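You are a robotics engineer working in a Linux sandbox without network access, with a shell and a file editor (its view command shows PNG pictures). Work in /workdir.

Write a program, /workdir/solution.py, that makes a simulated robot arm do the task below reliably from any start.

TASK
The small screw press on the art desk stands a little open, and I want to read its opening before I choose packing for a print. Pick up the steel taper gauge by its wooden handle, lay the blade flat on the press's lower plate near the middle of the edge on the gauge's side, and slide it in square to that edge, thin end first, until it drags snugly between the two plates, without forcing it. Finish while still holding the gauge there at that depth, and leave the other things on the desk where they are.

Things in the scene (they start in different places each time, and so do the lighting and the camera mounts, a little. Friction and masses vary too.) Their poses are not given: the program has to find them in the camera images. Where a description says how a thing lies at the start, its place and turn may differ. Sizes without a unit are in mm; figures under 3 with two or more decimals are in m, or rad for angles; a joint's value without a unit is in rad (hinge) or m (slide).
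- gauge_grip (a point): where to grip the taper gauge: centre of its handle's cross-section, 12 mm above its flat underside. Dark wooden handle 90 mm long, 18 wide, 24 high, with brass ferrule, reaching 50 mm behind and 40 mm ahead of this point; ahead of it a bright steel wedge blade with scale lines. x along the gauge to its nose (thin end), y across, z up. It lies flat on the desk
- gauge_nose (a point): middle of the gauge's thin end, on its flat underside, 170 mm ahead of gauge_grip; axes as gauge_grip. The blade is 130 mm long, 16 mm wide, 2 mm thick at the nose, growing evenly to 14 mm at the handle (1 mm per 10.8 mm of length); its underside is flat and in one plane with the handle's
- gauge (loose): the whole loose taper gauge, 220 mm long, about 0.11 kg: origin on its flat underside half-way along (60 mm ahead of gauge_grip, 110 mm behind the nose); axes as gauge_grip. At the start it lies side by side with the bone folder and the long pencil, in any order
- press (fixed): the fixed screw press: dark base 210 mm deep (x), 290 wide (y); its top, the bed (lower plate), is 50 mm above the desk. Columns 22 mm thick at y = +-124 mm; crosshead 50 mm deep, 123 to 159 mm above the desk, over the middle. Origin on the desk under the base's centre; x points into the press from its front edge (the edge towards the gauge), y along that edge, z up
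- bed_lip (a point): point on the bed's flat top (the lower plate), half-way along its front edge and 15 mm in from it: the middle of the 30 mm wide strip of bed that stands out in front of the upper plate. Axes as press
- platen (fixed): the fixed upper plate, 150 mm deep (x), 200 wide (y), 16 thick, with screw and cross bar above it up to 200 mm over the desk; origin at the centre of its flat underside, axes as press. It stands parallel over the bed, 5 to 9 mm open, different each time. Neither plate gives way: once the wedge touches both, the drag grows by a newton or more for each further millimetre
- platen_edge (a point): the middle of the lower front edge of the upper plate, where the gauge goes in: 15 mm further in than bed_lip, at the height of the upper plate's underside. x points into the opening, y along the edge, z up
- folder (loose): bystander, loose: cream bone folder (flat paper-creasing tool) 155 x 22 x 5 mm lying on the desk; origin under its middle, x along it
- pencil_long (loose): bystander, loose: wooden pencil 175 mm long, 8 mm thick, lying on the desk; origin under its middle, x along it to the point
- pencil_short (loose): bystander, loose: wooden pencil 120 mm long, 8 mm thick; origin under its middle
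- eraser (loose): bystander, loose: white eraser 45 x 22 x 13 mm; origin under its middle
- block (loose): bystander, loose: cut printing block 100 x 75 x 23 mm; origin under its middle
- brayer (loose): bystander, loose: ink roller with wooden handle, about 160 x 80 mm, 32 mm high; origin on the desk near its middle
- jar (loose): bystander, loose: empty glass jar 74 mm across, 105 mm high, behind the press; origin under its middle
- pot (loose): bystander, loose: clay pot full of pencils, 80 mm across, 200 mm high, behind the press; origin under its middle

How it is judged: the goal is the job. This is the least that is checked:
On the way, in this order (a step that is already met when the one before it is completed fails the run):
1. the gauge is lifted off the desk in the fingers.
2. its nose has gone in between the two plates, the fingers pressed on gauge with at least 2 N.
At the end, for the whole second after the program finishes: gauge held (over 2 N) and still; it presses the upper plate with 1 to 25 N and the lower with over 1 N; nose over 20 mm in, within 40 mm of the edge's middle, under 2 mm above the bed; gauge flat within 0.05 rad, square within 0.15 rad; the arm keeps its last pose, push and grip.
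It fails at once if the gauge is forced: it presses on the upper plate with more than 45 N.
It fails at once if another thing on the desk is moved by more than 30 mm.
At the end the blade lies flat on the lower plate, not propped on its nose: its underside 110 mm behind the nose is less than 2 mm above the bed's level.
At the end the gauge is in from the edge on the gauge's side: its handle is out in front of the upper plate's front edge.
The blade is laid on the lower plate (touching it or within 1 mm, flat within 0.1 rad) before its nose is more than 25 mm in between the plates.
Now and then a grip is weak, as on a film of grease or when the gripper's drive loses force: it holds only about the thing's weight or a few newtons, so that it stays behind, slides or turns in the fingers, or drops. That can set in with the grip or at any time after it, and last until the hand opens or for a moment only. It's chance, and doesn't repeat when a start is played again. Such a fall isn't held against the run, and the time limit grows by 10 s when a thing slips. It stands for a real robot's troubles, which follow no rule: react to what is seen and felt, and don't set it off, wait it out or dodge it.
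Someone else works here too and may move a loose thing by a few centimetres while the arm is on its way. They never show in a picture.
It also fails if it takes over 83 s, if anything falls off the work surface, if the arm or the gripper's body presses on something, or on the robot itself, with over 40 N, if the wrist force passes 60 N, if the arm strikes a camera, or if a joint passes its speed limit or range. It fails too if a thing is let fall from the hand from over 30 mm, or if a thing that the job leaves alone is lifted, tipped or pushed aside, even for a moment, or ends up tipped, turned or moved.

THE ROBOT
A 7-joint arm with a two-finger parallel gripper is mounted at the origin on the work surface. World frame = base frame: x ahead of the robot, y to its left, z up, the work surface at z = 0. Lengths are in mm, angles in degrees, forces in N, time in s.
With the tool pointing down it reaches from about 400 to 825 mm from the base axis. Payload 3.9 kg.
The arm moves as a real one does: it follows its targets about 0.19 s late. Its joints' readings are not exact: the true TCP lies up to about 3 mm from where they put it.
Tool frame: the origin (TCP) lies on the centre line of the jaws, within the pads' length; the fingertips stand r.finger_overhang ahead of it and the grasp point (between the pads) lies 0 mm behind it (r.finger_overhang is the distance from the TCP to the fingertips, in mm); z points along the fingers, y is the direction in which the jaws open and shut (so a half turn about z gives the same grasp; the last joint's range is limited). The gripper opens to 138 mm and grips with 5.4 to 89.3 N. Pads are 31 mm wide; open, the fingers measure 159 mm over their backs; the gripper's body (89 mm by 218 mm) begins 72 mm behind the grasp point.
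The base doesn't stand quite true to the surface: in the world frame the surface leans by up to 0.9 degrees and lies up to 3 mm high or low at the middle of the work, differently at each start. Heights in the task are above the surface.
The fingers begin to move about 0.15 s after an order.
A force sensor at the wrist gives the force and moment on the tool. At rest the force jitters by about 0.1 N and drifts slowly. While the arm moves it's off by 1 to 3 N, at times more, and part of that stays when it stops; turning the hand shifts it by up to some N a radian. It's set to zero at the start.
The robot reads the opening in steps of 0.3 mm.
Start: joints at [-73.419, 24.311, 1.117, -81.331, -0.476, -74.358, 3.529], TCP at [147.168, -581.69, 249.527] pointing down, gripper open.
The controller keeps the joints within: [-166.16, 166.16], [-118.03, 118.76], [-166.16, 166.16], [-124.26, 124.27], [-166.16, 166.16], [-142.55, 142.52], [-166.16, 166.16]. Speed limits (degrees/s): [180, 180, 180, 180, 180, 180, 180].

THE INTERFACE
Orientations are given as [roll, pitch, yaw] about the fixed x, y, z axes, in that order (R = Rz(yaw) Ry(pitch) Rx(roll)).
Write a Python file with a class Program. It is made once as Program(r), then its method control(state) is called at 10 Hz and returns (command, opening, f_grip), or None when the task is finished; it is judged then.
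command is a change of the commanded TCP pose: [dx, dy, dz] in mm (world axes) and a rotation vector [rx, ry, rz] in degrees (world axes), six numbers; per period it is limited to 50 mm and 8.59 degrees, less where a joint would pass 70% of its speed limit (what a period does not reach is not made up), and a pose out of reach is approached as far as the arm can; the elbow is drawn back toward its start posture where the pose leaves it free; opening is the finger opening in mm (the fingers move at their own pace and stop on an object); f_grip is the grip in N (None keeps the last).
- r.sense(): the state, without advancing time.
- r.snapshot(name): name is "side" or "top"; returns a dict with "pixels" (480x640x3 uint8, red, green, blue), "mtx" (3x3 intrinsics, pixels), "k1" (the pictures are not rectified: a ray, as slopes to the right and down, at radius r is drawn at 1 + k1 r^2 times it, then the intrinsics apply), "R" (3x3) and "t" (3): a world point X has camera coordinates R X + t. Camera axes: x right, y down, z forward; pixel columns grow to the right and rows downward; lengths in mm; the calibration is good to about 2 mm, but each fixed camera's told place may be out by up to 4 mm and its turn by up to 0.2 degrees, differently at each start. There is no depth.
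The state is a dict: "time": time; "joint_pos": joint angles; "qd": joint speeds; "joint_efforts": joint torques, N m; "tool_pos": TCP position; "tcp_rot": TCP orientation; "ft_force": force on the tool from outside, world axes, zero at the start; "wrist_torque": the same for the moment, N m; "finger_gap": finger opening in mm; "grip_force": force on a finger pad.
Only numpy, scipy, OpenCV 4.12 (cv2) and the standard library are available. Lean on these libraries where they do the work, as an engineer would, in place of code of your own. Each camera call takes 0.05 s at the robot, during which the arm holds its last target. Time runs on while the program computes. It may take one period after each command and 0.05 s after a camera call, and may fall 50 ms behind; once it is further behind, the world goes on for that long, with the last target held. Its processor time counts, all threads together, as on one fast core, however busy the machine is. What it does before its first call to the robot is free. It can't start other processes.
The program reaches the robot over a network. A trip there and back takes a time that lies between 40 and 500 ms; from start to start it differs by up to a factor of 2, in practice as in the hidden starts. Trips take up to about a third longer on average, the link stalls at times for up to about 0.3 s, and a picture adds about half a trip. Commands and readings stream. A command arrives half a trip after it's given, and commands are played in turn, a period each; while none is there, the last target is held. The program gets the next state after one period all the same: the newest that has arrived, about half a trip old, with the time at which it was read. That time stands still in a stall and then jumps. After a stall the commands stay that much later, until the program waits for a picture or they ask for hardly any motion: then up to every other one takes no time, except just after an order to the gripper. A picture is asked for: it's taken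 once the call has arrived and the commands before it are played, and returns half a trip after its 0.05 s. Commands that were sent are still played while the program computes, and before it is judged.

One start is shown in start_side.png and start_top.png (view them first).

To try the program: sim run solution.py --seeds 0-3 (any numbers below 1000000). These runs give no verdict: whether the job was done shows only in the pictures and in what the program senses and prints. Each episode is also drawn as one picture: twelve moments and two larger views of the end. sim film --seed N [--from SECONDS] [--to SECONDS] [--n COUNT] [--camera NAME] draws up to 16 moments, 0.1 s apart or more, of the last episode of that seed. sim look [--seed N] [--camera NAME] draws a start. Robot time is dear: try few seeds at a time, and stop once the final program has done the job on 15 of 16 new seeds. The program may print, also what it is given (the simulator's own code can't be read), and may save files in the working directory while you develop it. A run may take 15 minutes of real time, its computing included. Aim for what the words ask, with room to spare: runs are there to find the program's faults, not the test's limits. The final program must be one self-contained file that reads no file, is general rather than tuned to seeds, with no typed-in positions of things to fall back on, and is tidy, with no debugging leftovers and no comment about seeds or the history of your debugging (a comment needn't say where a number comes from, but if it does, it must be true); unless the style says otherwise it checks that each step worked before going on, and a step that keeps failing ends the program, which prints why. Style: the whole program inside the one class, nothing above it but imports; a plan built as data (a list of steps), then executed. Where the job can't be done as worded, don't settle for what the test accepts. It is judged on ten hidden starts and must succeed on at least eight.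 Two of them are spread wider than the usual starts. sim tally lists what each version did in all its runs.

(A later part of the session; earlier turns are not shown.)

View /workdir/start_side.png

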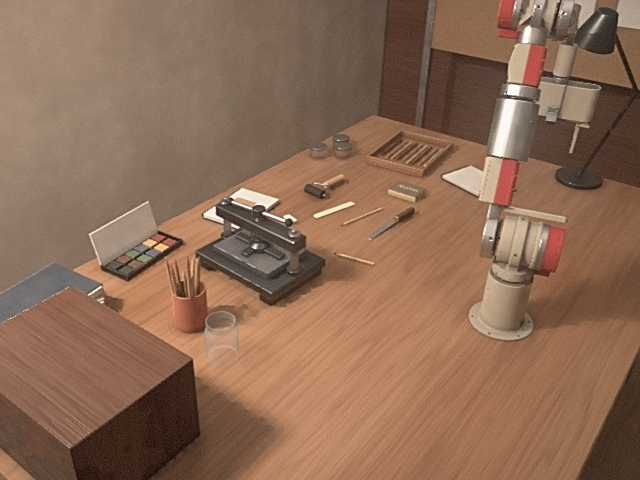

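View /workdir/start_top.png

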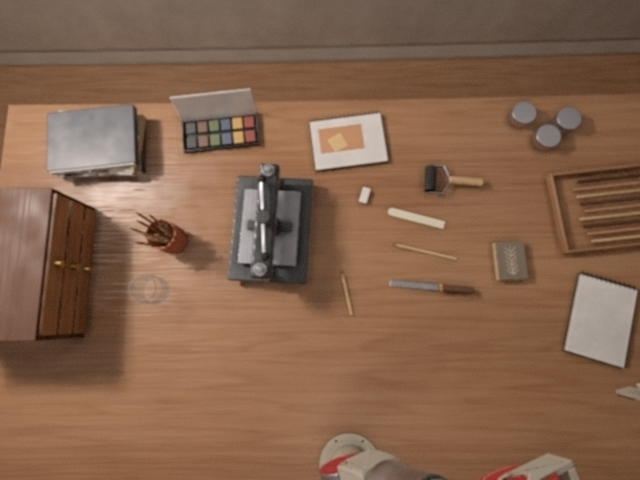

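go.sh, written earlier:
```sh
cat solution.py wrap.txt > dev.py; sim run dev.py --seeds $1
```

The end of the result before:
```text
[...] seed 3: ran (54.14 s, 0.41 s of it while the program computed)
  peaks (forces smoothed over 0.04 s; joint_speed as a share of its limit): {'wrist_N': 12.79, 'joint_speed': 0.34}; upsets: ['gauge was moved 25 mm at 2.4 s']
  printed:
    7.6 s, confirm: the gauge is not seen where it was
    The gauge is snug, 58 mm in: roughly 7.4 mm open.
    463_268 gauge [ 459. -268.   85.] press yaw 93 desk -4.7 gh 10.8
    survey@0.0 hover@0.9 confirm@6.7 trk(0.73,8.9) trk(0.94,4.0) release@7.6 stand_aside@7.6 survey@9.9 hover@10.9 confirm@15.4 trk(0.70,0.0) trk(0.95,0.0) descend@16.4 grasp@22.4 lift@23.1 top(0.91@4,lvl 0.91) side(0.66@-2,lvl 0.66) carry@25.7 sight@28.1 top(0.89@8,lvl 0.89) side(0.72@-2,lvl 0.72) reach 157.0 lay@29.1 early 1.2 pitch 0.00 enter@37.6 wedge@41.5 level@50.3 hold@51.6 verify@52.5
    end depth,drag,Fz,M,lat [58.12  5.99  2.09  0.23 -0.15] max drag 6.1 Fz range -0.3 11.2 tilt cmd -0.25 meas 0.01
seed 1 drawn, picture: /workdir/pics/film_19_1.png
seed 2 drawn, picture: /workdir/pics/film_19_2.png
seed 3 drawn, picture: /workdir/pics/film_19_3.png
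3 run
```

```bash
cd /workdir; python3 show.py 463_268 2 33 43 | cut -c1-130;  python3 show.py 463_268 1 49 53 | cut -c1-130; echo; python3 show.py 583_278 2 36 42 | cut -c1-130;  python3 show.py 583_278 1 49 53 | cut -c1-130; sed -i "s/        if c is None:/        if c is None or (s['time']>81.5 and not getattr(self,'dumped',0)):\n            self.dumped=1/" wrap.txt; sh go.sh 1
```

```text
33.08 lay    z68.5 [ 1.00 -0.48  3.03] tilt 2.00 2.04 [-14.53   0.03   0.33  -0.05  -0.20] 17.6 75
33.28 lay    z67.6 [ 0.96 -0.47  2.99] tilt 2.00 2.03 [-14.52   0.08   0.09   0.02  -0.23] 17.6 75
33.48 lay    z66.7 [ 0.95 -0.47  2.97] tilt 2.00 2.03 [-14.51   0.40  -0.04  -0.04   0.20] 17.6 75
33.68 lay    z65.8 [ 0.94 -0.51  2.98] tilt 2.00 2.04 [-14.56  -0.08  -0.45  -0.07  -0.08] 17.6 75
33.88 lay    z64.9 [ 0.93 -0.48  2.96] tilt 2.00 2.03 [-14.52  -0.06  -0.36  -0.05   0.06] 17.6 75
34.08 lay    z64.0 [ 0.95 -0.48  2.98] tilt 2.00 2.03 [-14.52   0.26  -0.34  -0.06  -0.33] 17.6 75
34.28 lay    z63.1 [ 0.94 -0.50  3.00] tilt 2.00 2.04 [-14.54   0.12   0.08  -0.06  -0.17] 17.6 75
34.48 lay    z62.5 [ 1.37 -0.53  2.43] tilt 0.52 2.02 [-14.59   0.04   3.00   0.08  -0.06] 17.6 75
34.68 lay    z61.9 [ 1.58 -0.60  1.76] tilt -0.00 2.01 [-14.67   0.31   5.96   0.14   0.32] 17.6 75
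34.88 lay    z61.0 [ 0.96 -0.77  0.88] tilt -0.00 1.55 [-14.81  -1.56   4.73   0.21  -0.23] 17.6 75
35.08 lay    z59.2 [ 0.07 -1.97 -0.87] tilt -0.00 0.50 [-15.97   0.09  -0.09   0.12   0.74] 17.6 75
35.28 lay    z58.9 [ 0.19 -4.15 -1.23] tilt -0.00 0.14 [-18.16  -0.01  -0.02   0.03   0.54] 17.6 75
35.48 lay    z58.8 [-0.24 -3.71 -0.91] tilt -0.00 0.07 [-17.70   0.19   0.51   0.08   0.03] 17.6 75
35.68 lay    z58.8 [-0.51 -1.49 -0.51] tilt -0.00 0.05 [-15.46   0.22   0.20   0.12  -0.65] 17.6 75
35.88 lay    z59.6 [-0.34 -0.07  0.64] tilt -0.00 0.02 [-14.06   0.13   0.41   0.07  -0.37] 17.6 75
36.08 lay    z59.6 [-0.40  0.52  1.07] tilt -0.00 -0.00 [-13.46   0.08   0.08   0.07  -0.13] 17.6 75
36.28 lay    z59.6 [-0.36  0.86  1.45] tilt -0.00 -0.03 [-13.12   0.11   0.14   0.07   0.16] 17.6 75
36.48 lay    z59.7 [0.24 0.02 1.98] tilt -0.00 0.01 [-13.99   0.30   0.45   0.08   0.27] 17.6 75
36.68 lay    z59.7 [ 0.61 -0.32  2.43] tilt -0.00 0.01 [-14.34  -0.06   0.19   0.09   0.19] 17.6 75
36.88 lay    z59.8 [ 0.94 -0.41  2.86] tilt -0.00 0.01 [-14.45   0.26   0.20   0.07   0.14] 17.6 75
37.08 lay    z59.3 [ 1.12 -0.45  2.83] tilt -0.00 0.02 [-14.50   0.03   0.26   0.06  -0.10] 17.6 75
37.28 lay    z58.1 [ 0.89 -0.49  2.01] tilt -0.00 0.03 [-14.53   0.06   0.31   0.10  -0.08] 17.6 75
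37.48 lay    z57.5 [ 1.00 -0.51  1.80] tilt -0.00 0.03 [-14.55   0.34   1.58   0.12  -0.32] 17.6 75
37.68 enter  z57.2 [ 1.35 -2.52  1.51] tilt -0.00 0.03 [-14.57   0.49   2.88   0.15  -0.23] 17.6 75
37.88 enter  z57.0 [ 1.34 -4.52  1.17] tilt -0.00 0.02 [-14.58   0.47   4.30   0.17   0.34] 17.6 75
38.08 enter  z56.8 [ 1.37 -6.10  0.99] tilt -0.00 0.04 [-14.15   1.43   5.58   0.22   0.23] 17.6 75
38.28 enter  z56.8 [ 1.87 -6.09  0.87] tilt -0.00 0.04 [-12.16   1.98   6.34   0.19   0.40] 17.6 75
38.48 enter  z56.7 [ 2.28 -5.93  0.79] tilt -0.00 0.04 [-10.02   1.76   6.46   0.20   0.10] 17.6 75
38.68 enter  z56.7 [ 2.48 -5.85  0.72] tilt -0.00 0.04 [-7.95  1.90  6.71  0.22  0.09] 17.6 75
38.88 enter  z56.7 [ 2.24 -5.73  0.66] tilt -0.00 0.02 [-5.82  1.98  6.85  0.23  0.48] 17.6 75
39.08 enter  z56.7 [ 1.78 -5.72  0.63] tilt -0.00 0.02 [-3.79  1.83  7.39  0.27  0.06] 17.6 75
39.28 enter  z56.7 [ 1.50 -5.72  0.59] tilt -0.00 0.02 [-1.78  1.58  7.11  0.29 -0.18] 17.6 75
39.48 enter  z56.7 [ 1.35 -5.71  0.55] tilt -0.00 0.02 [0.23 1.45 7.12 0.31 0.20] 17.6 75
39.68 enter  z56.7 [ 1.20 -5.74  0.50] tilt -0.00 0.03 [2.22 1.69 8.20 0.34 0.40] 17.6 75
39.88 enter  z56.8 [ 1.02 -5.73  0.47] tilt -0.00 0.02 [4.23 1.88 7.76 0.31 0.67] 17.6 75
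40.08 enter  z56.7 [ 0.86 -6.24  0.32] tilt -0.00 0.05 [5.73 2.41 8.94 0.28 0.25] 17.6 75
40.28 enter  z56.7 [ 0.74 -6.49  0.28] tilt -0.00 0.06 [7.48 2.22 9.67 0.29 0.47] 17.6 75
40.48 enter  z56.7 [ 0.58 -6.56  0.22] tilt -0.00 0.06 [9.42 2.69 9.58 0.29 0.19] 17.6 75
40.68 enter  z56.7 [ 0.41 -6.16  0.19] tilt -0.00 0.07 [11.33  2.72 10.32  0.25  0.64] 17.6 75
40.88 enter  z56.7 [ 0.17 -5.25  0.13] tilt -0.00 0.07 [13.25  2.35 10.92  0.39  0.82] 17.6 75
41.08 enter  z56.7 [-0.05 -4.45  0.10] tilt -0.00 0.07 [15.05  2.47 10.91  0.40  0.55] 17.6 75
41.28 enter  z56.7 [-0.18 -4.20  0.07] tilt -0.00 0.08 [16.31  2.94 11.24  0.37  0.18] 17.6 75
41.48 wedge  z56.8 [-0.21 -4.03  0.08] tilt -0.00 0.08 [17.39  2.95 10.46  0.31  0.34] 17.6 75
41.68 wedge  z56.8 [ 0.06 -3.73  0.09] tilt -0.00 0.07 [18.56  2.46  9.97  0.31  0.83] 17.6 75
41.88 wedge  z56.9 [ 0.11 -3.56  0.08] tilt -0.00 0.07 [19.59  2.79 10.24  0.30  0.51] 17.6 75
42.08 wedge  z56.9 [ 0.15 -3.47  0.07] tilt -0.00 0.07 [20.51  2.70  9.82  0.30  0.37] 17.6 75
42.28 wedge  z56.9 [ 0.06 -3.39  0.04] tilt -0.00 0.08 [21.41  2.56  9.64  0.26  0.61] 17.6 75
42.48 wedge  z56.9 [ 0.02 -3.36  0.01] tilt -0.00 0.07 [22.31  2.42  9.56  0.28  0.18] 17.6 75
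42.68 wedge  z57.0 [-0.01 -3.42 -0.02] tilt -0.00 0.08 [23.17  2.12  9.63  0.33  0.37] 17.6 75
42.88 wedge  z57.0 [-0.01 -3.63 -0.01] tilt -0.00 0.08 [23.89  2.10  9.27  0.32  0.15] 17.6 75
49.08 wedge  z57.9 [ 0.90 -3.35  0.66] tilt -0.00 0.03 [52.69  0.31  1.07  0.06  0.14] 17.6 75
49.18 wedge  z57.9 [ 0.84 -3.31  0.63] tilt -0.00 0.03 [53.22  0.64  1.67  0.04 -0.11] 17.6 75
49.28 wedge  z58.0 [ 1.13 -3.10  0.70] tilt -0.00 0.02 [53.88  0.41  1.18  0.06  0.06] 17.6 75
49.38 wedge  z57.9 [ 1.21 -2.55  0.67] tilt -0.00 0.00 [54.92  0.18  1.43  0.08 -0.08] 17.6 75
49.48 wedge  z57.9 [ 1.23 -2.66  0.66] tilt -0.00 0.00 [55.32  0.30  1.58  0.11 -0.04] 17.6 75
49.58 wedge  z57.9 [ 1.18 -2.71  0.64] tilt -0.00 0.00 [55.74  0.76  1.43  0.10 -0.21] 17.6 75
49.68 wedge  z57.9 [ 1.19 -2.75  0.65] tilt -0.00 0.01 [56.13  0.87  1.66  0.08  0.12] 17.6 75
49.78 wedge  z57.9 [ 1.19 -2.86  0.65] tilt -0.00 0.03 [56.42  1.48  1.89  0.04  0.13] 17.6 75
49.88 wedge  z57.9 [ 1.25 -2.89  0.65] tilt -0.00 0.04 [56.73  1.88  2.11  0.04  0.14] 17.6 75
49.98 wedge  z57.9 [ 1.25 -2.87  0.63] tilt -0.00 0.05 [57.04  2.33  2.05  0.03  0.11] 17.6 75
50.08 wedge  z57.9 [ 1.20 -2.87  0.64] tilt -0.00 0.07 [57.27  2.97  2.38  0.04  0.02] 17.6 75
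50.18 wedge  z57.9 [ 1.18 -2.80  0.62] tilt -0.00 0.08 [57.49  3.49  2.40  0.05 -0.17] 17.6 75
50.28 level  z57.9 [ 1.17 -2.82  0.62] tilt -0.00 0.14 [57.57  4.03  2.57  0.03  0.21] 17.6 75
50.38 level  z58.0 [ 1.17 -2.88  0.65] tilt -0.00 0.21 [57.55  4.29  2.41 -0.03  0.07] 17.6 75
50.48 level  z58.0 [ 1.20 -2.83  0.66] tilt -0.00 0.24 [57.60  4.52  2.48 -0.12  0.13] 17.6 75
50.58 level  z58.0 [ 1.18 -2.86  0.67] tilt -0.00 0.25 [57.58  4.33  2.24 -0.17 -0.09] 17.6 75
50.68 level  z58.0 [ 1.20 -2.86  0.73] tilt -0.04 0.26 [57.59  4.38  1.98 -0.20 -0.08] 17.6 75
50.78 level  z58.1 [ 1.19 -2.83  0.80] tilt -0.07 0.23 [57.62  4.51  1.63 -0.21 -0.24] 17.6 75
50.88 level  z58.0 [ 1.12 -2.78  0.84] tilt -0.11 0.19 [57.67  4.36  1.14 -0.21  0.10] 17.6 75
50.98 level  z58.0 [ 1.06 -2.79  0.90] tilt -0.14 0.18 [57.66  4.44  1.16 -0.19  0.00] 17.6 75
51.08 level  z58.0 [ 1.01 -2.75  0.94] tilt -0.18 0.16 [57.70  4.44  1.10 -0.17 -0.09] 17.6 75
51.18 level  z58.0 [ 0.96 -2.72  0.99] tilt -0.21 0.14 [57.74  4.35  1.06 -0.14 -0.06] 17.6 75
51.28 level  z58.0 [ 0.91 -2.68  1.06] tilt -0.25 0.12 [57.79  4.39  0.82 -0.12 -0.18] 17.6 75
51.38 level  z57.9 [ 0.73 -2.38  1.02] tilt -0.25 0.11 [58.08  5.93  1.29 -0.08 -0.08] 17.6 75
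51.48 level  z58.0 [ 0.74 -2.36  1.03] tilt -0.25 0.11 [58.11  5.93  1.55 -0.04 -0.10] 17.6 75
51.58 hold   z57.9 [ 0.71 -2.34  1.00] tilt -0.25 0.07 [58.13  5.92  1.75  0.04 -0.21] 17.6 75
51.68 hold   z57.9 [ 0.74 -2.32  1.00] tilt -0.25 0.04 [58.15  6.07  1.81  0.09 -0.17] 17.6 75
51.78 hold   z57.9 [ 0.71 -2.35  0.97] tilt -0.25 0.02 [58.12  5.94  1.96  0.15 -0.15] 17.6 75
51.88 hold   z57.9 [ 0.71 -2.36  0.96] tilt -0.25 0.01 [58.11  6.01  2.22  0.18 -0.08] 17.6 75
51.98 hold   z57.9 [ 0.73 -2.34  0.96] tilt -0.25 0.01 [58.13  5.85  1.99  0.21 -0.11] 17.6 75
52.08 hold   z57.9 [ 0.69 -2.33  0.96] tilt -0.25 0.01 [58.14  6.06  1.93  0.21 -0.12] 17.6 75
52.18 hold   z57.9 [ 0.71 -2.34  0.95] tilt -0.25 0.01 [58.13  5.97  2.13  0.22 -0.13] 17.6 75
52.28 hold   z57.9 [ 0.71 -2.35  0.94] tilt -0.25 0.01 [58.12  5.97  2.09  0.22 -0.19] 17.6 75
52.38 hold   z57.9 [ 0.71 -2.34  0.94] tilt -0.25 0.01 [58.13  6.03  2.14  0.24 -0.16] 17.6 75
52.48 verify z57.9 [ 0.74 -2.35  0.96] tilt -0.25 0.01 [58.12  6.04  1.99  0.23 -0.06] 17.6 75
52.58 verify z57.9 [ 0.71 -2.34  0.95] tilt -0.25 0.01 [58.13  5.93  2.11  0.24 -0.21] 17.6 75

36.11 lay    z70.1 [ 0.79 -0.08  2.86] tilt 1.97 1.96 [-13.92  -0.61   0.01   0.13   0.52] 17.6 75
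36.31 lay    z69.1 [ 0.56 -0.13  2.75] tilt 1.97 1.97 [-14.01  -0.38   0.31   0.12   0.43] 17.6 75
36.50 lay    z68.4 [ 0.58 -0.16  2.06] tilt -0.28 1.96 [-14.04   0.64   2.27   0.00   0.70] 17.6 75
36.71 lay    z67.9 [ 1.25 -0.12  1.52] tilt -1.07 1.94 [-13.86   0.85   4.31   0.08   0.54] 17.6 75
36.90 lay    z66.8 [1.84 0.48 0.46] tilt -1.07 1.24 [-13.15  -1.15   0.06   0.10   0.66] 17.6 75
37.11 lay    z64.7 [ 2.62 -3.20 -1.48] tilt -1.07 -0.43 [-16.60  -0.00  -0.40   0.04  -0.69] 17.6 75
37.30 lay    z65.3 [ 0.97 -4.55  0.30] tilt -1.07 -0.91 [-18.25   0.59   0.27  -0.03   0.04] 17.6 75
37.51 lay    z66.2 [0.73 1.61 2.60] tilt -1.07 -1.13 [-12.27   0.22   0.25   0.10   0.10] 17.6 75
37.70 lay    z66.2 [0.77 4.44 3.32] tilt -1.07 -1.18 [-9.49  0.87  0.05  0.02  0.14] 17.6 75
37.90 lay    z66.5 [1.33 1.45 4.01] tilt -1.07 -1.14 [-12.31   0.35   0.77   0.05  -0.02] 17.6 75
38.10 lay    z66.3 [1.51 0.05 4.18] tilt -1.07 -1.16 [-13.64   0.48  -0.20   0.10   0.23] 17.6 75
38.31 lay    z64.5 [ 0.67 -0.21  2.77] tilt -1.07 -1.11 [-14.07   0.49   0.02  -0.01   0.72] 17.6 75
38.50 lay    z62.9 [ 0.16 -0.25  1.61] tilt -1.07 -1.07 [-14.21   0.36   0.02   0.00   0.50] 17.6 75
38.71 lay    z62.1 [-0.11 -0.20  1.15] tilt -1.07 -1.05 [-14.22   0.32   0.14   0.05   0.39] 17.6 75
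38.90 lay    z61.5 [-0.27 -0.21  1.02] tilt -1.07 -1.04 [-14.26  -0.02   0.25   0.09   0.43] 17.6 75
39.11 lay    z61.0 [-0.38 -0.21  0.92] tilt -1.07 -1.04 [-14.28   0.07   0.04   0.12   0.18] 17.6 75
39.31 lay    z60.6 [-0.45 -0.23  0.93] tilt -1.07 -1.04 [-14.32   0.18   0.14   0.09   0.38] 17.6 75
39.50 lay    z60.3 [-0.45 -0.24  1.00] tilt -1.07 -1.04 [-14.32   0.50   0.70   0.05   0.41] 17.6 75
39.70 enter  z60.0 [-0.64 -1.23  0.89] tilt -1.07 -1.05 [-14.33   0.63   1.77   0.05   0.54] 17.6 75
39.90 enter  z59.7 [-0.99 -3.20  0.52] tilt -1.07 -1.05 [-14.33   0.74   2.97   0.09   0.84] 17.6 75
40.11 enter  z59.6 [-1.12 -5.03  0.40] tilt -1.07 -1.04 [-14.15   0.91   3.34   0.11   0.81] 17.6 75
40.30 enter  z59.5 [ 0.13 -5.41  0.29] tilt -1.07 -1.10 [-12.26   0.80   3.13   0.09   0.27] 17.6 75
40.50 enter  z59.5 [ 0.28 -5.42  0.23] tilt -1.07 -1.11 [-10.24   0.93   3.04   0.10   0.71] 17.6 75
40.71 enter  z59.5 [-0.12 -5.36  0.21] tilt -1.07 -1.09 [-8.27  0.82  3.60  0.11  0.49] 17.6 75
40.91 enter  z59.6 [-0.40 -5.38  0.21] tilt -1.07 -1.08 [-6.35  0.54  3.38  0.19  0.18] 17.6 75
41.11 enter  z59.6 [-0.51 -5.38  0.19] tilt -1.07 -1.07 [-4.37  1.19  3.65  0.16  0.29] 17.6 75
41.31 enter  z59.7 [-0.53 -5.37  0.20] tilt -1.07 -1.07 [-2.37  1.11  3.79  0.12  0.25] 17.6 75
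41.50 enter  z59.7 [-0.59 -5.48  0.18] tilt -1.07 -1.07 [-0.48  1.10  3.56  0.12  0.16] 17.6 75
41.70 enter  z59.8 [-0.59 -5.49  0.18] tilt -1.07 -1.07 [1.51 1.07 3.71 0.11 0.09] 17.6 75
41.91 enter  z59.8 [-0.59 -5.40  0.17] tilt -1.07 -1.07 [3.60 1.06 3.97 0.11 0.47] 17.6 75
49.00 wedge  z60.7 [-0.34 -3.66  0.28] tilt -1.07 -1.03 [42.25  1.08  2.43  0.10  0.41] 17.6 75
49.11 wedge  z60.7 [-0.49 -4.03  0.27] tilt -1.07 -1.02 [42.29  0.98  2.42  0.11  0.35] 17.6 75
49.21 wedge  z60.8 [-0.65 -4.46  0.28] tilt -1.07 -1.01 [42.26  1.20  2.40  0.09  0.46] 17.6 75
49.30 wedge  z60.8 [-0.81 -4.83  0.26] tilt -1.07 -0.99 [42.28  1.16  2.30  0.07  0.26] 17.6 75
49.41 wedge  z60.8 [-0.96 -5.19  0.27] tilt -1.07 -0.98 [42.29  1.29  2.24  0.03  0.36] 17.6 75
49.51 wedge  z60.8 [-1.07 -5.48  0.26] tilt -1.07 -0.96 [42.32  2.31  2.31 -0.02  0.21] 17.6 75
49.60 wedge  z60.8 [-0.78 -5.09  0.25] tilt -1.07 -0.93 [42.98  3.29  2.74 -0.01  0.02] 17.6 75
49.71 level  z60.8 [-0.53 -4.85  0.25] tilt -1.07 -0.88 [43.37  3.98  2.73  0.00  0.27] 17.6 75
49.80 level  z60.8 [-0.44 -4.86  0.24] tilt -1.07 -0.84 [43.43  4.35  2.45  0.01  0.90] 17.6 75
49.91 level  z60.9 [-0.34 -4.79  0.29] tilt -1.07 -0.81 [43.52  4.73  2.59 -0.06  1.35] 17.6 75
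50.01 level  z60.9 [-0.30 -4.83  0.31] tilt -1.07 -0.78 [43.49  4.92  2.70 -0.14  1.28] 17.6 75
50.10 level  z60.9 [-0.30 -4.83  0.34] tilt -1.11 -0.77 [43.49  5.02  2.58 -0.18  1.43] 17.6 75
50.20 level  z60.9 [-0.28 -4.80  0.43] tilt -1.14 -0.76 [43.52  5.04  2.76 -0.20  1.60] 17.6 75
50.31 level  z60.9 [-0.28 -4.82  0.49] tilt -1.18 -0.75 [43.50  4.82  2.88 -0.19  1.75] 17.6 75
50.41 level  z60.9 [-0.29 -4.82  0.54] tilt -1.21 -0.75 [43.50  4.94  2.67 -0.18  1.69] 17.6 75
50.51 level  z60.9 [-0.30 -4.78  0.58] tilt -1.25 -0.75 [43.54  4.95  2.79 -0.17  1.57] 17.6 75
50.61 level  z60.9 [-0.31 -4.82  0.64] tilt -1.28 -0.75 [43.50  5.02  2.75 -0.19  1.65] 17.6 75
50.71 level  z60.9 [-0.29 -4.81  0.70] tilt -1.32 -0.75 [43.51  4.88  2.63 -0.19  1.61] 17.6 75
50.81 level  z60.9 [-0.27 -4.81  0.78] tilt -1.35 -0.75 [43.52  4.88  2.68 -0.19  1.58] 17.6 75
50.90 level  z60.9 [-0.30 -4.82  0.81] tilt -1.39 -0.75 [43.50  4.72  2.80 -0.17  1.53] 17.6 75
51.01 level  z60.9 [-0.10 -4.77  0.86] tilt -1.42 -0.78 [43.59  5.00  2.60 -0.16  1.78] 17.6 75
51.11 level  z60.9 [ 0.01 -4.73  0.92] tilt -1.46 -0.79 [43.65  4.72  2.37 -0.15  1.74] 17.6 75
51.21 level  z60.9 [ 0.16 -4.74  0.98] tilt -1.49 -0.80 [43.67  4.62  2.24 -0.16  1.73] 17.6 75
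51.31 level  z60.8 [ 0.25 -4.71  0.99] tilt -1.53 -0.83 [43.72  4.65  2.29 -0.13  1.79] 17.6 75
51.40 level  z60.8 [ 0.33 -4.72  1.04] tilt -1.56 -0.85 [43.73  4.81  2.29 -0.13  1.79] 17.6 75
51.51 level  z60.8 [ 0.46 -4.69  0.99] tilt -1.56 -0.88 [43.79  4.53  2.32 -0.11  1.86] 17.6 75
51.61 level  z60.8 [ 0.56 -4.67  0.96] tilt -1.56 -0.90 [43.82  4.49  2.81 -0.07  1.94] 17.6 75
51.71 hold   z60.8 [ 0.68 -4.67  0.97] tilt -1.56 -0.93 [43.84  4.49  3.06  0.00  2.00] 17.6 75
51.81 hold   z60.7 [ 0.77 -4.66  0.94] tilt -1.56 -0.95 [43.87  4.06  3.02  0.07  2.08] 17.6 75
51.90 hold   z60.7 [ 0.83 -4.70  0.92] tilt -1.56 -0.97 [43.84  4.04  3.39  0.13  2.24] 17.6 75
52.01 hold   z60.7 [ 0.86 -4.67  0.92] tilt -1.56 -0.98 [43.88  4.12  3.43  0.17  2.25] 17.6 75
52.11 hold   z60.7 [ 0.85 -4.67  0.92] tilt -1.56 -0.98 [43.88  4.11  3.35  0.19  2.11] 17.6 75
52.21 hold   z60.7 [ 0.91 -4.68  0.93] tilt -1.56 -0.98 [43.89  4.17  3.39  0.18  2.14] 17.6 75
52.31 hold   z60.8 [ 0.92 -4.67  0.94] tilt -1.56 -0.98 [43.90  4.09  3.28  0.18  2.17] 17.6 75
52.41 hold   z60.7 [ 0.92 -4.69  0.93] tilt -1.56 -0.98 [43.88  4.07  3.38  0.18  2.28] 17.6 75
52.51 hold   z60.7 [ 0.90 -4.70  0.91] tilt -1.56 -0.98 [43.87  4.10  3.26  0.18  2.19] 17.6 75
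52.61 verify z60.7 [ 0.93 -4.67  0.93] tilt -1.56 -0.98 [43.90  4.13  3.24  0.18  2.23] 17.6 75
52.71 verify z60.7 [ 0.92 -4.66  0.93] tilt -1.56 -0.98 [43.91  4.16  3.31  0.17  2.17] 17.6 75
seed 1: ran (66.83 s, 0.22 s of it while the program computed)
  peaks (forces smoothed over 0.04 s; joint_speed as a share of its limit): {'wrist_N': 11.7, 'joint_speed': 0.36}
  printed:
    53.3 s, verify: the drag is 10.0 N
    58.2 s, verify: the blade pries at the plates
    65.3 s, verify: the blade pries at the plates
    Giving up on step 'verify': it failed 3 times
    562_200 gauge [ 638. -115.  237.] press yaw 103 desk -0.8 gh 10.8
    survey@0.0 hover@0.7 confirm@8.2 trk(0.29,1.0) trk(0.93,0.0) descend@9.0 grasp@14.1 lift@14.8 top(0.57@0,lvl 0.57) side(0.90@-2,lvl 0.90) carry@17.1 sight@21.1 top(0.73@12,lvl 0.71) side(0.70@-6,lvl 0.69) reach 168.0 lay@21.8 early -1.6 pitch -0.40 enter@30.7 wedge@35.3 level@49.2 hold@52.3 verify@53.2 ease_out@53.3 wedge@55.0 level@56.6 hold@57.2 verify@58.1 ease_out@58.2 wedge@59.9 level@63.7 hold@64.3 verify@65.2
    end depth,drag,Fz,M,lat [71.84  4.52 -8.46  0.13 -5.09] max drag 10.3 Fz range -8.6 12.8 tilt cmd 1.04 meas 1.37
seed 1 drawn, picture: /workdir/pics/film_20_1.png
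1 run
```

```bash
cd /workdir; python3 show.py 562_200 3 26 47 | cut -c1-110;  python3 show.py 562_200 1 47 53.5 | cut -c1-110; python3 show.py 562_200 2 53.5 66 | cut -c1-110
```

```text
26.04 lay    z70.1 [ 0.11 -0.05  2.19] tilt 1.77 1.77 [-14.08   0.18   0.16   0.03  -0.19] 17.6 75
26.34 lay    z68.7 [ 0.09 -0.07  2.16] tilt 1.77 1.77 [-14.09  -0.05  -0.07  -0.06  -0.21] 17.6 75
26.64 lay    z67.4 [ 0.11 -0.05  2.19] tilt 1.77 1.77 [-14.08   0.15   0.12  -0.05   0.03] 17.6 75
26.94 lay    z66.1 [ 0.07 -0.09  2.19] tilt 1.77 1.78 [-14.10   0.02   0.11  -0.01   0.22] 17.6 75
27.24 lay    z64.7 [ 0.09 -0.07  2.18] tilt 1.77 1.78 [-14.09   0.09   0.11  -0.01   0.11] 17.6 75
27.54 lay    z63.8 [ 0.37 -0.00  1.31] tilt 0.17 1.77 [-14.08   0.33   2.63   0.02  -0.17] 17.6 75
27.84 lay    z62.1 [-0.03 -0.03 -0.39] tilt 0.17 1.16 [-14.02   0.07   3.11   0.15  -0.40] 17.6 75
28.14 lay    z60.2 [-3.77 -4.09 -2.34] tilt 0.17 0.19 [-17.15  -0.28  -0.16   0.06  -0.28] 17.6 75
28.44 lay    z61.5 [-0.86 -1.53 -0.62] tilt 0.17 0.13 [-15.30   0.32  -0.31  -0.06  -0.04] 17.6 75
28.74 lay    z61.6 [-0.38  0.41  0.04] tilt 0.17 0.07 [-13.51  -0.05  -0.20  -0.04   0.10] 17.6 75
29.04 lay    z61.5 [-0.16  1.00  0.58] tilt 0.17 0.11 [-12.99  -0.04  -0.44  -0.01  -0.26] 17.6 75
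29.34 lay    z61.5 [0.64 0.86 1.14] tilt 0.17 0.16 [-13.30  -0.06  -0.40  -0.01   0.22] 17.6 75
29.64 lay    z61.4 [1.30 0.00 1.71] tilt 0.17 0.20 [-14.29  -0.13  -0.23   0.03  -0.16] 17.6 75
29.94 lay    z61.4 [ 1.85 -0.13  2.27] tilt 0.17 0.22 [-14.53  -0.15  -0.14   0.04  -0.07] 17.6 75
30.24 lay    z60.5 [ 0.66 -0.07  1.96] tilt 0.17 0.19 [-14.21  -0.62  -0.35   0.06  -0.08] 17.6 75
30.54 lay    z60.0 [ 0.46 -0.08  2.06] tilt 0.17 0.19 [-14.18  -0.42   0.09   0.07  -0.34] 17.6 75
30.84 enter  z59.4 [ 1.00 -2.03  1.63] tilt 0.17 0.17 [-14.21  -0.20   3.28   0.16  -0.27] 17.6 75
31.14 enter  z58.6 [ 1.49 -5.05  0.84] tilt 0.17 0.14 [-14.25  -0.07   6.64   0.24  -0.15] 17.6 75
31.44 enter  z58.2 [ 1.80 -8.03  0.37] tilt 0.17 0.21 [-14.23   1.93   9.09   0.38  -0.19] 17.6 75
31.74 enter  z57.8 [ 1.96 -8.84 -0.12] tilt 0.17 0.22 [-12.06   2.39  11.20   0.46   0.30] 17.6 75
32.04 enter  z57.0 [ 1.77 -9.07 -1.05] tilt 0.17 0.21 [-9.24  2.40 11.16  0.50 -0.23] 17.6 75
32.34 enter  z56.3 [ 1.57 -9.37 -1.83] tilt 0.17 0.21 [-6.49  2.28 11.57  0.51  0.21] 17.6 75
32.64 enter  z55.5 [ 1.53 -9.58 -2.67] tilt 0.17 0.22 [-3.68  2.79 11.58  0.55 -0.21] 17.6 75
32.94 enter  z55.0 [ 1.52 -9.79 -3.25] tilt 0.17 0.22 [-0.88  2.84 12.76  0.58 -0.25] 17.6 75
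33.24 enter  z55.0 [ 1.48 -9.88 -3.36] tilt 0.17 0.23 [ 2.04  3.12 12.30  0.56  0.08] 17.6 75
33.54 enter  z55.1 [ 1.54 -9.93 -3.28] tilt 0.17 0.24 [ 4.98  2.44 11.94  0.57  0.37] 17.6 75
33.84 enter  z55.3 [ 1.50 -9.44 -3.22] tilt 0.17 0.24 [ 7.96  2.70 12.07  0.59 -0.11] 17.6 75
34.14 enter  z55.4 [ 1.28 -7.96 -3.16] tilt 0.17 0.24 [10.95  3.22 12.01  0.47 -0.24] 17.6 75
34.44 enter  z55.5 [ 1.25 -7.60 -3.12] tilt 0.17 0.25 [12.81  3.12 12.38  0.55 -0.05] 17.6 75
34.74 enter  z55.6 [ 1.28 -7.57 -3.12] tilt 0.17 0.25 [14.34  3.16 12.20  0.59  0.10] 17.6 75
35.04 enter  z55.7 [ 1.29 -7.55 -3.11] tilt 0.17 0.25 [15.85  3.27 12.12  0.50 -0.15] 17.6 75
35.34 wedge  z55.7 [ 1.30 -7.47 -3.12] tilt 0.17 0.25 [17.36  3.03 12.33  0.58 -0.14] 17.6 75
35.64 wedge  z55.8 [ 1.28 -7.23 -3.10] tilt 0.17 0.25 [18.89  3.13 12.36  0.58 -0.07] 17.6 75
35.94 wedge  z55.9 [ 1.29 -7.20 -3.10] tilt 0.17 0.26 [20.24  2.89 12.72  0.61  0.07] 17.6 75
36.24 wedge  z56.0 [ 1.48 -7.68 -3.02] tilt 0.17 0.31 [21.01  3.53 12.34  0.63  0.14] 17.6 75
36.54 wedge  z56.2 [ 1.35 -7.84 -2.99] tilt 0.17 0.33 [22.02  2.58 12.09  0.57  0.04] 17.6 75
36.84 wedge  z56.2 [ 1.39 -7.20 -3.06] tilt 0.17 0.30 [23.89  3.22 11.90  0.51 -0.00] 17.6 75
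37.14 wedge  z56.2 [ 1.30 -7.11 -3.10] tilt 0.17 0.29 [25.22  3.15 12.15  0.53 -0.21] 17.6 75
37.44 wedge  z56.3 [ 1.39 -7.10 -3.08] tilt 0.17 0.30 [26.46  3.01 12.13  0.54 -0.18] 17.6 75
37.74 wedge  z56.4 [ 1.45 -7.10 -3.10] tilt 0.17 0.30 [27.70  3.03 11.75  0.51 -0.30] 17.6 75
38.04 wedge  z56.4 [ 1.48 -7.10 -3.11] tilt 0.17 0.30 [29.02  2.70 11.86  0.57  0.02] 17.6 75
38.34 wedge  z56.5 [ 1.52 -7.07 -3.11] tilt 0.17 0.30 [30.34  3.18 11.94  0.53 -0.45] 17.6 75
38.64 wedge  z56.6 [ 1.52 -6.96 -3.10] tilt 0.17 0.31 [31.73  2.94 11.83  0.54 -0.51] 17.6 75
38.94 wedge  z56.6 [ 1.56 -6.89 -3.12] tilt 0.17 0.30 [33.06  2.72 12.01  0.56 -0.23] 17.6 75
39.24 wedge  z56.7 [ 1.60 -6.97 -3.12] tilt 0.17 0.31 [34.36  2.55 12.12  0.61 -0.18] 17.6 75
39.54 wedge  z56.7 [ 1.63 -6.95 -3.15] tilt 0.17 0.31 [35.78  2.79 12.10  0.60 -0.20] 17.6 75
39.84 wedge  z56.8 [ 1.65 -6.90 -3.13] tilt 0.17 0.31 [37.22  2.56 11.82  0.60 -0.02] 17.6 75
40.14 wedge  z56.9 [ 1.62 -6.75 -3.18] tilt 0.17 0.31 [38.65  2.54 11.75  0.52  0.02] 17.6 75
40.44 wedge  z57.0 [ 1.69 -6.78 -3.17] tilt 0.17 0.31 [40.03  2.57 11.86  0.60  0.10] 17.6 75
40.74 wedge  z57.0 [ 1.68 -6.74 -3.19] tilt 0.17 0.31 [41.43  2.71 11.72  0.56 -0.23] 17.6 75
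41.04 wedge  z57.1 [ 1.74 -6.66 -3.18] tilt 0.17 0.31 [42.89  2.63 12.01  0.61 -0.45] 17.6 75
41.34 wedge  z57.2 [ 1.73 -6.57 -3.19] tilt 0.17 0.31 [44.33  2.81 12.11  0.57 -0.47] 17.6 75
41.64 wedge  z57.2 [ 1.76 -6.50 -3.20] tilt 0.17 0.31 [45.78  2.64 11.57  0.61  0.03] 17.6 75
41.94 wedge  z57.3 [ 1.78 -6.41 -3.20] tilt 0.17 0.31 [47.20  2.60 11.93  0.58 -0.13] 17.6 75
42.24 wedge  z57.3 [ 1.78 -6.39 -3.23] tilt 0.17 0.31 [48.63  2.81 11.94  0.61  0.08] 17.6 75
42.54 wedge  z57.4 [ 1.81 -6.35 -3.23] tilt 0.17 0.32 [50.04  2.38 11.92  0.61 -0.19] 17.6 75
42.84 wedge  z57.5 [ 1.83 -6.29 -3.22] tilt 0.17 0.32 [51.48  2.94 11.41  0.55  0.07] 17.6 75
43.14 wedge  z57.6 [ 1.82 -6.14 -3.24] tilt 0.17 0.32 [52.93  2.65 11.53  0.52  0.26] 17.6 75
43.44 wedge  z57.6 [ 1.83 -6.13 -3.27] tilt 0.17 0.32 [54.33  2.48 11.41  0.56  0.07] 17.6 75
43.74 wedge  z57.7 [ 1.85 -6.06 -3.29] tilt 0.17 0.32 [55.75  2.77 11.23  0.52  0.01] 17.6 75
44.04 wedge  z57.7 [ 1.86 -5.93 -3.28] tilt 0.17 0.32 [57.19  2.71 11.56  0.53 -0.07] 17.6 75
44.34 wedge  z57.8 [ 1.85 -5.86 -3.31] tilt 0.17 0.32 [58.54  2.89 11.32  0.51 -0.33] 17.6 75
44.64 wedge  z57.8 [ 1.84 -5.76 -3.33] tilt 0.17 0.32 [59.92  2.74 11.03  0.49 -0.35] 17.6 75
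44.94 wedge  z57.9 [ 1.85 -5.74 -3.35] tilt 0.17 0.33 [61.14  3.33 11.04  0.45 -0.16] 17.6 75
45.24 wedge  z58.0 [ 1.96 -6.59 -3.31] tilt 0.17 0.39 [61.36  3.29 10.81  0.49 -0.00] 17.6 75
45.54 wedge  z58.1 [ 2.03 -7.20 -3.30] tilt 0.17 0.43 [61.82  3.35 10.65  0.51 -0.52] 17.6 75
45.84 wedge  z58.2 [ 2.07 -7.77 -3.30] tilt 0.17 0.47 [62.22  3.65 10.55  0.44 -0.22] 17.6 75
46.14 wedge  z58.3 [ 2.12 -8.38 -3.30] tilt 0.17 0.52 [62.59  3.23 10.14  0.48 -0.16] 17.6 75
46.44 wedge  z58.4 [ 2.27 -9.28 -3.27] tilt 0.17 0.56 [62.72  2.92 10.12  0.51  0.05] 17.6 75
46.74 wedge  z58.4 [  2.35 -10.01  -3.27] tilt 0.17 0.61 [62.98  3.52  9.90  0.48 -0.10] 17.6 75
47.04 wedge  z58.5 [  2.43 -10.63  -3.27] tilt 0.17 0.65 [63.34  3.28  9.80  0.53  0.04] 17.6 75
47.14 wedge  z58.5 [  2.45 -10.87  -3.28] tilt 0.17 0.67 [63.46  3.06  9.55  0.52 -0.18] 17.6 75
47.24 wedge  z58.6 [  2.48 -10.99  -3.26] tilt 0.17 0.68 [63.67  3.38  9.68  0.51 -0.20] 17.6 75
47.34 wedge  z58.6 [  2.51 -11.29  -3.28] tilt 0.17 0.70 [63.68  3.44  9.49  0.50 -0.20] 17.6 75
47.44 wedge  z58.6 [  2.54 -11.52  -3.26] tilt 0.17 0.71 [63.76  3.38  9.63  0.49 -0.03] 17.6 75
47.54 wedge  z58.6 [  2.57 -11.60  -3.27] tilt 0.17 0.73 [63.99  3.41  9.66  0.49 -0.19] 17.6 75
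47.64 wedge  z58.7 [  2.58 -11.76  -3.27] tilt 0.17 0.75 [64.15  3.51  9.42  0.49 -0.13] 17.6 75
47.74 wedge  z58.7 [  2.62 -11.99  -3.26] tilt 0.17 0.77 [64.22  3.28  9.49  0.51 -0.17] 17.6 75
47.84 wedge  z58.8 [  2.70 -12.09  -3.22] tilt 0.17 0.80 [64.43  3.44  9.57  0.50 -0.28] 17.6 75
47.94 wedge  z58.8 [  2.75 -12.21  -3.22] tilt 0.17 0.82 [64.61  3.45  9.56  0.51 -0.45] 17.6 75
48.04 wedge  z58.8 [  2.81 -12.38  -3.21] tilt 0.17 0.86 [64.75  3.24  9.60  0.52 -0.58] 17.6 75
48.14 wedge  z58.9 [  2.86 -12.54  -3.19] tilt 0.17 0.88 [64.91  3.38  9.44  0.53 -0.40] 17.6 75
48.24 wedge  z58.9 [  2.94 -12.67  -3.18] tilt 0.17 0.91 [65.08  3.42  9.55  0.53 -0.45] 17.6 75
48.34 wedge  z58.9 [  2.98 -12.79  -3.18] tilt 0.17 0.94 [65.26  3.46  9.61  0.52 -0.43] 17.6 75
48.44 wedge  z59.0 [  3.05 -12.97  -3.14] tilt 0.17 0.97 [65.39  3.28  9.60  0.53 -0.34] 17.6 75
48.54 wedge  z59.0 [  3.08 -13.14  -3.14] tilt 0.17 1.00 [65.55  3.26  9.63  0.54 -0.48] 17.6 75
48.64 wedge  z59.1 [  3.19 -13.26  -3.12] tilt 0.17 1.03 [65.72  3.40  9.31  0.54 -0.33] 17.6 75
48.74 wedge  z59.1 [  3.22 -13.40  -3.12] tilt 0.17 1.05 [65.89  3.37  9.20  0.53 -0.45] 17.6 75
48.84 wedge  z59.1 [  3.23 -13.48  -3.13] tilt 0.17 1.05 [66.11  3.65  9.51  0.54 -0.35] 17.6 75
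48.94 wedge  z59.1 [  3.24 -13.55  -3.13] tilt 0.17 1.06 [66.29  4.01  9.39  0.56 -0.24] 17.6 75
49.04 wedge  z59.2 [  3.29 -13.64  -3.10] tilt 0.17 1.07 [66.39  4.71  9.46  0.58 -0.34] 17.6 75
49.14 wedge  z59.2 [  3.25 -13.56  -3.12] tilt 0.17 1.08 [66.62  4.63  9.43  0.59 -0.27] 17.6 75
49.24 level  z59.2 [  3.25 -13.56  -3.14] tilt 0.17 1.08 [66.77  4.72  9.27  0.61 -0.38] 17.6 75
49.34 level  z59.2 [  3.23 -13.60  -3.15] tilt 0.17 1.09 [66.89  4.42  9.05  0.64 -0.31] 17.6 75
49.44 level  z59.2 [  3.28 -13.79  -3.14] tilt 0.17 1.11 [66.86  4.64  8.93  0.64 -0.32] 17.6 75
49.54 level  z59.2 [  3.30 -13.88  -3.16] tilt 0.17 1.11 [66.89  5.00  8.87  0.62 -0.25] 17.6 75
49.64 level  z59.3 [  3.31 -13.82  -3.23] tilt 0.20 1.12 [67.04  4.99  8.90  0.60 -0.02] 17.6 75
49.74 level  z59.3 [  3.29 -13.86  -3.31] tilt 0.24 1.12 [67.09  5.30  9.01  0.60 -0.14] 17.6 75
49.84 level  z59.3 [  3.29 -13.81  -3.38] tilt 0.27 1.12 [67.20  5.25  8.99  0.62 -0.34] 17.6 75
49.94 level  z59.3 [  3.27 -13.80  -3.48] tilt 0.31 1.13 [67.26  5.54  8.97  0.64 -0.07] 17.6 75
50.04 level  z59.3 [  3.28 -13.61  -3.51] tilt 0.34 1.13 [67.48  5.54  8.91  0.66 -0.01] 17.6 75
50.14 level  z59.4 [  3.28 -13.60  -3.56] tilt 0.38 1.15 [67.53  5.33  8.80  0.67 -0.10] 17.6 75
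50.24 level  z59.4 [  3.28 -13.61  -3.62] tilt 0.41 1.18 [67.55  5.73  8.40  0.65 -0.14] 17.6 75
50.34 level  z59.4 [  3.22 -13.40  -3.69] tilt 0.45 1.19 [67.78  5.33  8.33  0.64  0.06] 17.6 75
50.44 level  z59.4 [  3.23 -13.47  -3.74] tilt 0.48 1.22 [67.76  5.26  8.52  0.63  0.20] 17.6 75
50.54 level  z59.5 [  3.22 -13.25  -3.78] tilt 0.52 1.25 [68.05  5.04  8.38  0.66  0.00] 17.6 75
50.64 level  z59.5 [  3.21 -13.24  -3.83] tilt 0.55 1.28 [68.14  4.94  8.31  0.65 -0.04] 17.6 75
50.74 level  z59.5 [  3.20 -13.18  -3.89] tilt 0.59 1.31 [68.28  5.15  8.18  0.64  0.03] 17.6 75
50.84 level  z59.6 [  3.21 -13.10  -3.91] tilt 0.62 1.34 [68.43  4.96  8.05  0.61 -0.05] 17.6 75
50.94 level  z59.6 [  3.20 -13.08  -3.98] tilt 0.66 1.37 [68.54  4.66  7.99  0.61 -0.29] 17.6 75
51.04 level  z59.7 [  3.21 -13.04  -4.00] tilt 0.69 1.40 [68.70  4.63  7.88  0.62 -0.14] 17.6 75
51.14 level  z59.7 [  3.17 -13.01  -4.05] tilt 0.73 1.43 [68.86  4.50  7.36  0.61 -0.18] 17.6 75
51.24 level  z59.8 [  3.18 -13.00  -4.09] tilt 0.76 1.46 [68.99  4.42  7.08  0.58 -0.25] 17.6 75
51.34 level  z59.8 [  3.14 -12.97  -4.15] tilt 0.80 1.49 [69.15  4.35  7.09  0.57 -0.28] 17.6 75
51.44 level  z59.9 [  3.13 -12.96  -4.17] tilt 0.83 1.52 [69.31  4.16  7.06  0.57 -0.15] 17.6 75
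51.54 level  z59.9 [  3.11 -12.95  -4.21] tilt 0.87 1.55 [69.47  4.37  6.82  0.55 -0.33] 17.6 75
51.64 level  z59.9 [  3.04 -12.88  -4.30] tilt 0.90 1.58 [69.68  4.25  6.57  0.54 -0.19] 17.6 75
51.74 level  z60.0 [  3.06 -12.90  -4.30] tilt 0.94 1.62 [69.80  4.08  6.46  0.52 -0.25] 17.6 75
51.84 level  z60.0 [  3.01 -12.89  -4.35] tilt 0.97 1.65 [69.96  4.33  6.67  0.52 -0.36] 17.6 75
51.94 level  z60.1 [  2.95 -12.79  -4.37] tilt 1.01 1.68 [70.18  4.37  5.25  0.49 -0.33] 17.6 75
52.04 level  z60.4 [  2.46 -11.80  -4.16] tilt 1.04 1.70 [71.25  6.17 -1.02  0.37 -1.15] 17.6 75
52.14 level  z60.4 [  2.13 -11.58  -4.13] tilt 1.04 1.72 [71.54  7.98 -2.45  0.20 -1.64] 17.6 75
52.24 level  z60.4 [  2.05 -11.47  -4.06] tilt 1.04 1.74 [71.66  8.79 -2.67  0.04 -1.60] 17.6 75
52.34 hold   z60.4 [  1.93 -11.34  -4.09] tilt 1.04 1.75 [71.81  9.48 -2.89 -0.04 -1.79] 17.6 75
52.44 hold   z60.4 [  1.87 -11.32  -4.10] tilt 1.04 1.76 [71.84  9.91 -3.00 -0.07 -1.63] 17.6 75
52.54 hold   z60.4 [  1.86 -11.30  -4.08] tilt 1.04 1.76 [71.87 10.26 -2.84 -0.09 -1.59] 17.6 75
52.64 hold   z60.4 [  1.87 -11.31  -4.08] tilt 1.04 1.76 [71.85 10.30 -2.87 -0.10 -1.62] 17.6 75
52.74 hold   z60.4 [  1.87 -11.31  -4.10] tilt 1.04 1.76 [71.86 10.15 -2.85 -0.10 -1.54] 17.6 75
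52.84 hold   z60.4 [  1.87 -11.33  -4.07] tilt 1.04 1.77 [71.84 10.17 -2.92 -0.09 -1.63] 17.6 75
52.94 hold   z60.4 [  1.85 -11.29  -4.08] tilt 1.04 1.76 [71.88 10.00 -2.79 -0.08 -1.60] 17.6 75
53.04 hold   z60.4 [  1.82 -11.29  -4.09] tilt 1.04 1.76 [71.89 10.05 -2.74 -0.08 -1.43] 17.6 75
53.14 hold   z60.4 [  1.84 -11.29  -4.07] tilt 1.04 1.76 [71.89  9.98 -2.64 -0.07 -1.40] 17.6 75
53.24 verify z60.4 [  1.85 -11.28  -4.08] tilt 1.04 1.76 [71.89  9.98 -2.68 -0.06 -1.42] 17.6 75
53.34 ease_out z60.4 [  1.76 -10.99  -4.07] tilt 1.04 1.76 [71.89 10.14 -2.56 -0.06 -1.44] 17.6 75
53.44 ease_out z60.4 [  1.56 -10.19  -4.07] tilt 1.04 1.76 [71.87  9.96 -2.68 -0.06 -1.37] 17.6 75
53.54 ease_out z60.4 [ 1.32 -8.96 -4.07] tilt 1.04 1.76 [71.89  9.97 -2.64 -0.06 -1.46] 17.6 75
53.74 ease_out z60.4 [ 0.61 -5.93 -4.09] tilt 1.04 1.76 [71.88  9.92 -2.63 -0.05 -1.35] 17.6 75
53.94 ease_out z60.4 [-0.08 -2.87 -4.08] tilt 1.04 1.76 [71.89 10.05 -2.74 -0.06 -1.42] 17.6 75
54.14 ease_out z60.3 [-0.54 -0.94 -4.13] tilt 1.04 1.66 [71.81  4.60 -1.58  0.03 -1.66] 17.6 75
54.34 ease_out z60.4 [-0.59 -0.64 -4.11] tilt 1.04 1.44 [71.80  3.38 -5.83  0.22 -4.83] 17.6 75
54.54 ease_out z60.2 [-0.47 -0.60 -4.23] tilt 1.04 1.31 [71.81  3.22 -4.87  0.32 -4.72] 17.6 75
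54.74 ease_out z60.2 [-0.37 -0.60 -4.29] tilt 1.04 1.27 [71.80  3.26 -4.55  0.45 -4.96] 17.6 75
54.94 ease_out z60.2 [-0.35 -0.60 -4.27] tilt 1.04 1.26 [71.79  3.17 -4.55  0.47 -4.85] 17.6 75
55.14 wedge  z60.2 [-0.28 -1.06 -4.25] tilt 1.04 1.26 [71.77  3.08 -4.49  0.49 -4.89] 17.6 75
55.34 wedge  z60.2 [-0.17 -1.45 -4.20] tilt 1.04 1.25 [71.81  3.16 -4.45  0.50 -4.82] 17.6 75
55.54 wedge  z60.2 [-0.05 -1.88 -4.13] tilt 1.04 1.25 [71.79  3.12 -4.36  0.51 -4.74] 17.6 75
55.74 wedge  z60.2 [ 0.04 -2.29 -4.09] tilt 1.04 1.25 [71.81  3.24 -4.38  0.52 -4.76] 17.6 75
55.94 wedge  z60.2 [ 0.10 -2.71 -4.06] tilt 1.04 1.25 [71.81  3.24 -4.45  0.51 -4.76] 17.6 75
56.14 wedge  z60.2 [ 0.21 -3.10 -4.00] tilt 1.04 1.26 [71.80  3.34 -4.46  0.51 -4.84] 17.6 75
56.34 wedge  z60.2 [ 0.30 -3.50 -3.94] tilt 1.04 1.26 [71.78  3.36 -4.40  0.50 -4.70] 17.6 75
56.54 wedge  z60.2 [ 0.34 -3.80 -3.90] tilt 1.04 1.26 [71.84  3.81 -4.54  0.50 -4.66] 17.6 75
56.74 level  z60.2 [ 0.40 -4.08 -3.83] tilt 1.04 1.28 [71.83  3.69 -4.68  0.49 -4.86] 17.6 75
56.94 level  z60.2 [ 0.45 -4.37 -3.74] tilt 1.04 1.30 [71.82  3.96 -4.82  0.47 -4.77] 17.6 75
57.14 level  z60.3 [ 0.52 -4.63 -3.67] tilt 1.04 1.32 [71.80  3.99 -5.14  0.43 -4.74] 17.6 75
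57.34 hold   z60.3 [ 0.47 -4.61 -3.67] tilt 1.04 1.33 [71.82  3.98 -5.45  0.39 -5.00] 17.6 75
57.54 hold   z60.3 [ 0.45 -4.63 -3.63] tilt 1.04 1.35 [71.81  3.89 -5.37  0.40 -4.95] 17.6 75
57.74 hold   z60.3 [ 0.42 -4.64 -3.65] tilt 1.04 1.35 [71.81  3.94 -5.30  0.40 -5.05] 17.6 75
57.94 hold   z60.3 [ 0.42 -4.64 -3.64] tilt 1.04 1.35 [71.81  3.92 -5.34  0.40 -5.03] 17.6 75
58.14 verify z60.3 [ 0.42 -4.64 -3.64] tilt 1.04 1.35 [71.81  3.97 -5.40  0.40 -4.97] 17.6 75
58.34 ease_out z60.3 [ 0.19 -3.55 -3.64] tilt 1.04 1.35 [71.78  3.87 -5.32  0.40 -5.05] 17.6 75
58.54 ease_out z60.3 [-0.45 -0.84 -3.65] tilt 1.04 1.35 [71.84  3.97 -5.30  0.41 -4.98] 17.6 75
58.74 ease_out z60.3 [-1.17  2.32 -3.64] tilt 1.04 1.35 [71.82  3.94 -5.43  0.40 -4.97] 17.6 75
58.94 ease_out z60.2 [-1.75  4.95 -3.69] tilt 1.04 1.29 [71.78  2.73 -4.58  0.44 -4.93] 17.6 75
59.14 ease_out z60.1 [-1.75  6.10 -3.86] tilt 1.04 1.14 [71.76  2.56 -3.03  0.62 -4.58] 17.6 75
59.34 ease_out z59.9 [-1.69  6.08 -4.06] tilt 1.04 0.90 [71.73  0.23 -2.92  0.85 -5.66] 17.6 75
59.54 ease_out z59.8 [-1.69  6.05 -4.08] tilt 1.04 0.77 [71.71  0.05 -4.84  1.00 -5.83] 17.6 75
59.74 ease_out z59.9 [-1.67  6.09 -4.07] tilt 1.04 0.76 [71.73  0.01 -5.02  1.01 -5.69] 17.6 75
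59.94 wedge  z59.9 [-1.50  5.58 -4.04] tilt 1.04 0.77 [71.70  0.33 -5.03  0.99 -5.67] 17.6 75
60.14 wedge  z59.8 [-1.31  4.61 -4.02] tilt 1.04 0.77 [71.71  0.20 -5.01  0.98 -5.51] 17.6 75
60.34 wedge  z59.9 [-1.09  3.65 -3.94] tilt 1.04 0.77 [71.73  0.35 -4.85  0.99 -5.51] 17.6 75
60.54 wedge  z59.9 [-0.85  2.67 -3.89] tilt 1.04 0.77 [71.72  0.21 -4.79  0.99 -5.59] 17.6 75
60.74 wedge  z59.9 [-0.64  1.67 -3.84] tilt 1.04 0.78 [71.70  0.22 -4.71  1.00 -5.36] 17.6 75
60.94 wedge  z59.9 [-0.41  0.71 -3.76] tilt 1.04 0.82 [71.71  0.29 -4.77  0.97 -5.27] 17.6 75
61.14 wedge  z60.0 [-0.15 -0.22 -3.62] tilt 1.04 0.95 [71.74  0.86 -4.87  0.87 -4.95] 17.6 75
61.34 wedge  z60.0 [ 0.05 -0.98 -3.54] tilt 1.04 1.02 [71.75  2.94 -5.26  0.75 -4.97] 17.6 75
61.54 wedge  z60.1 [ 0.10 -1.34 -3.44] tilt 1.04 1.05 [71.79  3.69 -5.61  0.69 -4.82] 17.6 75
61.74 wedge  z60.1 [ 0.14 -1.67 -3.34] tilt 1.04 1.10 [71.81  3.90 -6.18  0.62 -5.12] 17.6 75
61.94 wedge  z60.2 [ 0.22 -1.98 -3.24] tilt 1.04 1.12 [71.82  3.81 -6.16  0.58 -5.26] 17.6 75
62.14 wedge  z60.2 [ 0.18 -2.31 -3.18] tilt 1.04 1.14 [71.83  3.88 -6.31  0.56 -4.98] 17.6 75
62.34 wedge  z60.2 [ 0.20 -2.73 -3.13] tilt 1.04 1.16 [71.79  3.84 -6.60  0.54 -5.09] 17.6 75
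62.54 wedge  z60.2 [ 0.22 -3.08 -3.07] tilt 1.04 1.18 [71.80  3.95 -6.74  0.49 -5.19] 17.6 75
62.74 wedge  z60.2 [ 0.27 -3.39 -2.98] tilt 1.04 1.20 [71.81  4.11 -6.98  0.46 -5.23] 17.6 75
62.94 wedge  z60.2 [ 0.29 -3.71 -2.91] tilt 1.04 1.21 [71.82  4.19 -7.04  0.42 -5.25] 17.6 75
63.14 wedge  z60.3 [ 0.31 -4.06 -2.83] tilt 1.04 1.23 [71.80  4.11 -7.43  0.37 -5.32] 17.6 75
63.34 wedge  z60.2 [ 0.34 -4.37 -2.81] tilt 1.04 1.25 [71.81  4.22 -7.55  0.34 -5.32] 17.6 75
63.54 wedge  z60.3 [ 0.37 -4.72 -2.72] tilt 1.04 1.27 [71.78  4.28 -7.86  0.30 -5.27] 17.6 75
63.74 level  z60.3 [ 0.43 -4.95 -2.63] tilt 1.04 1.28 [71.84  4.44 -7.81  0.27 -5.38] 17.6 75
63.94 level  z60.3 [ 0.45 -5.32 -2.57] tilt 1.04 1.30 [71.82  4.34 -8.04  0.27 -5.32] 17.6 75
64.14 level  z60.3 [ 0.46 -5.65 -2.50] tilt 1.04 1.32 [71.82  4.27 -8.12  0.24 -5.28] 17.6 75
64.34 hold   z60.4 [ 0.45 -5.82 -2.47] tilt 1.04 1.33 [71.82  4.35 -8.42  0.20 -4.99] 17.6 75
64.54 hold   z60.4 [ 0.38 -5.84 -2.45] tilt 1.04 1.35 [71.82  4.56 -8.30  0.17 -5.07] 17.6 75
64.74 hold   z60.3 [ 0.31 -5.83 -2.48] tilt 1.04 1.36 [71.85  4.50 -8.27  0.14 -5.13] 17.6 75
64.94 hold   z60.4 [ 0.33 -5.80 -2.46] tilt 1.04 1.37 [71.87  4.54 -8.41  0.15 -5.03] 17.6 75
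65.14 hold   z60.4 [ 0.34 -5.84 -2.43] tilt 1.04 1.37 [71.83  4.54 -8.56  0.13 -5.05] 17.6 75
65.34 verify z60.4 [ 0.33 -5.81 -2.46] tilt 1.04 1.37 [71.86  4.44 -8.38  0.12 -5.13] 17.6 75
```

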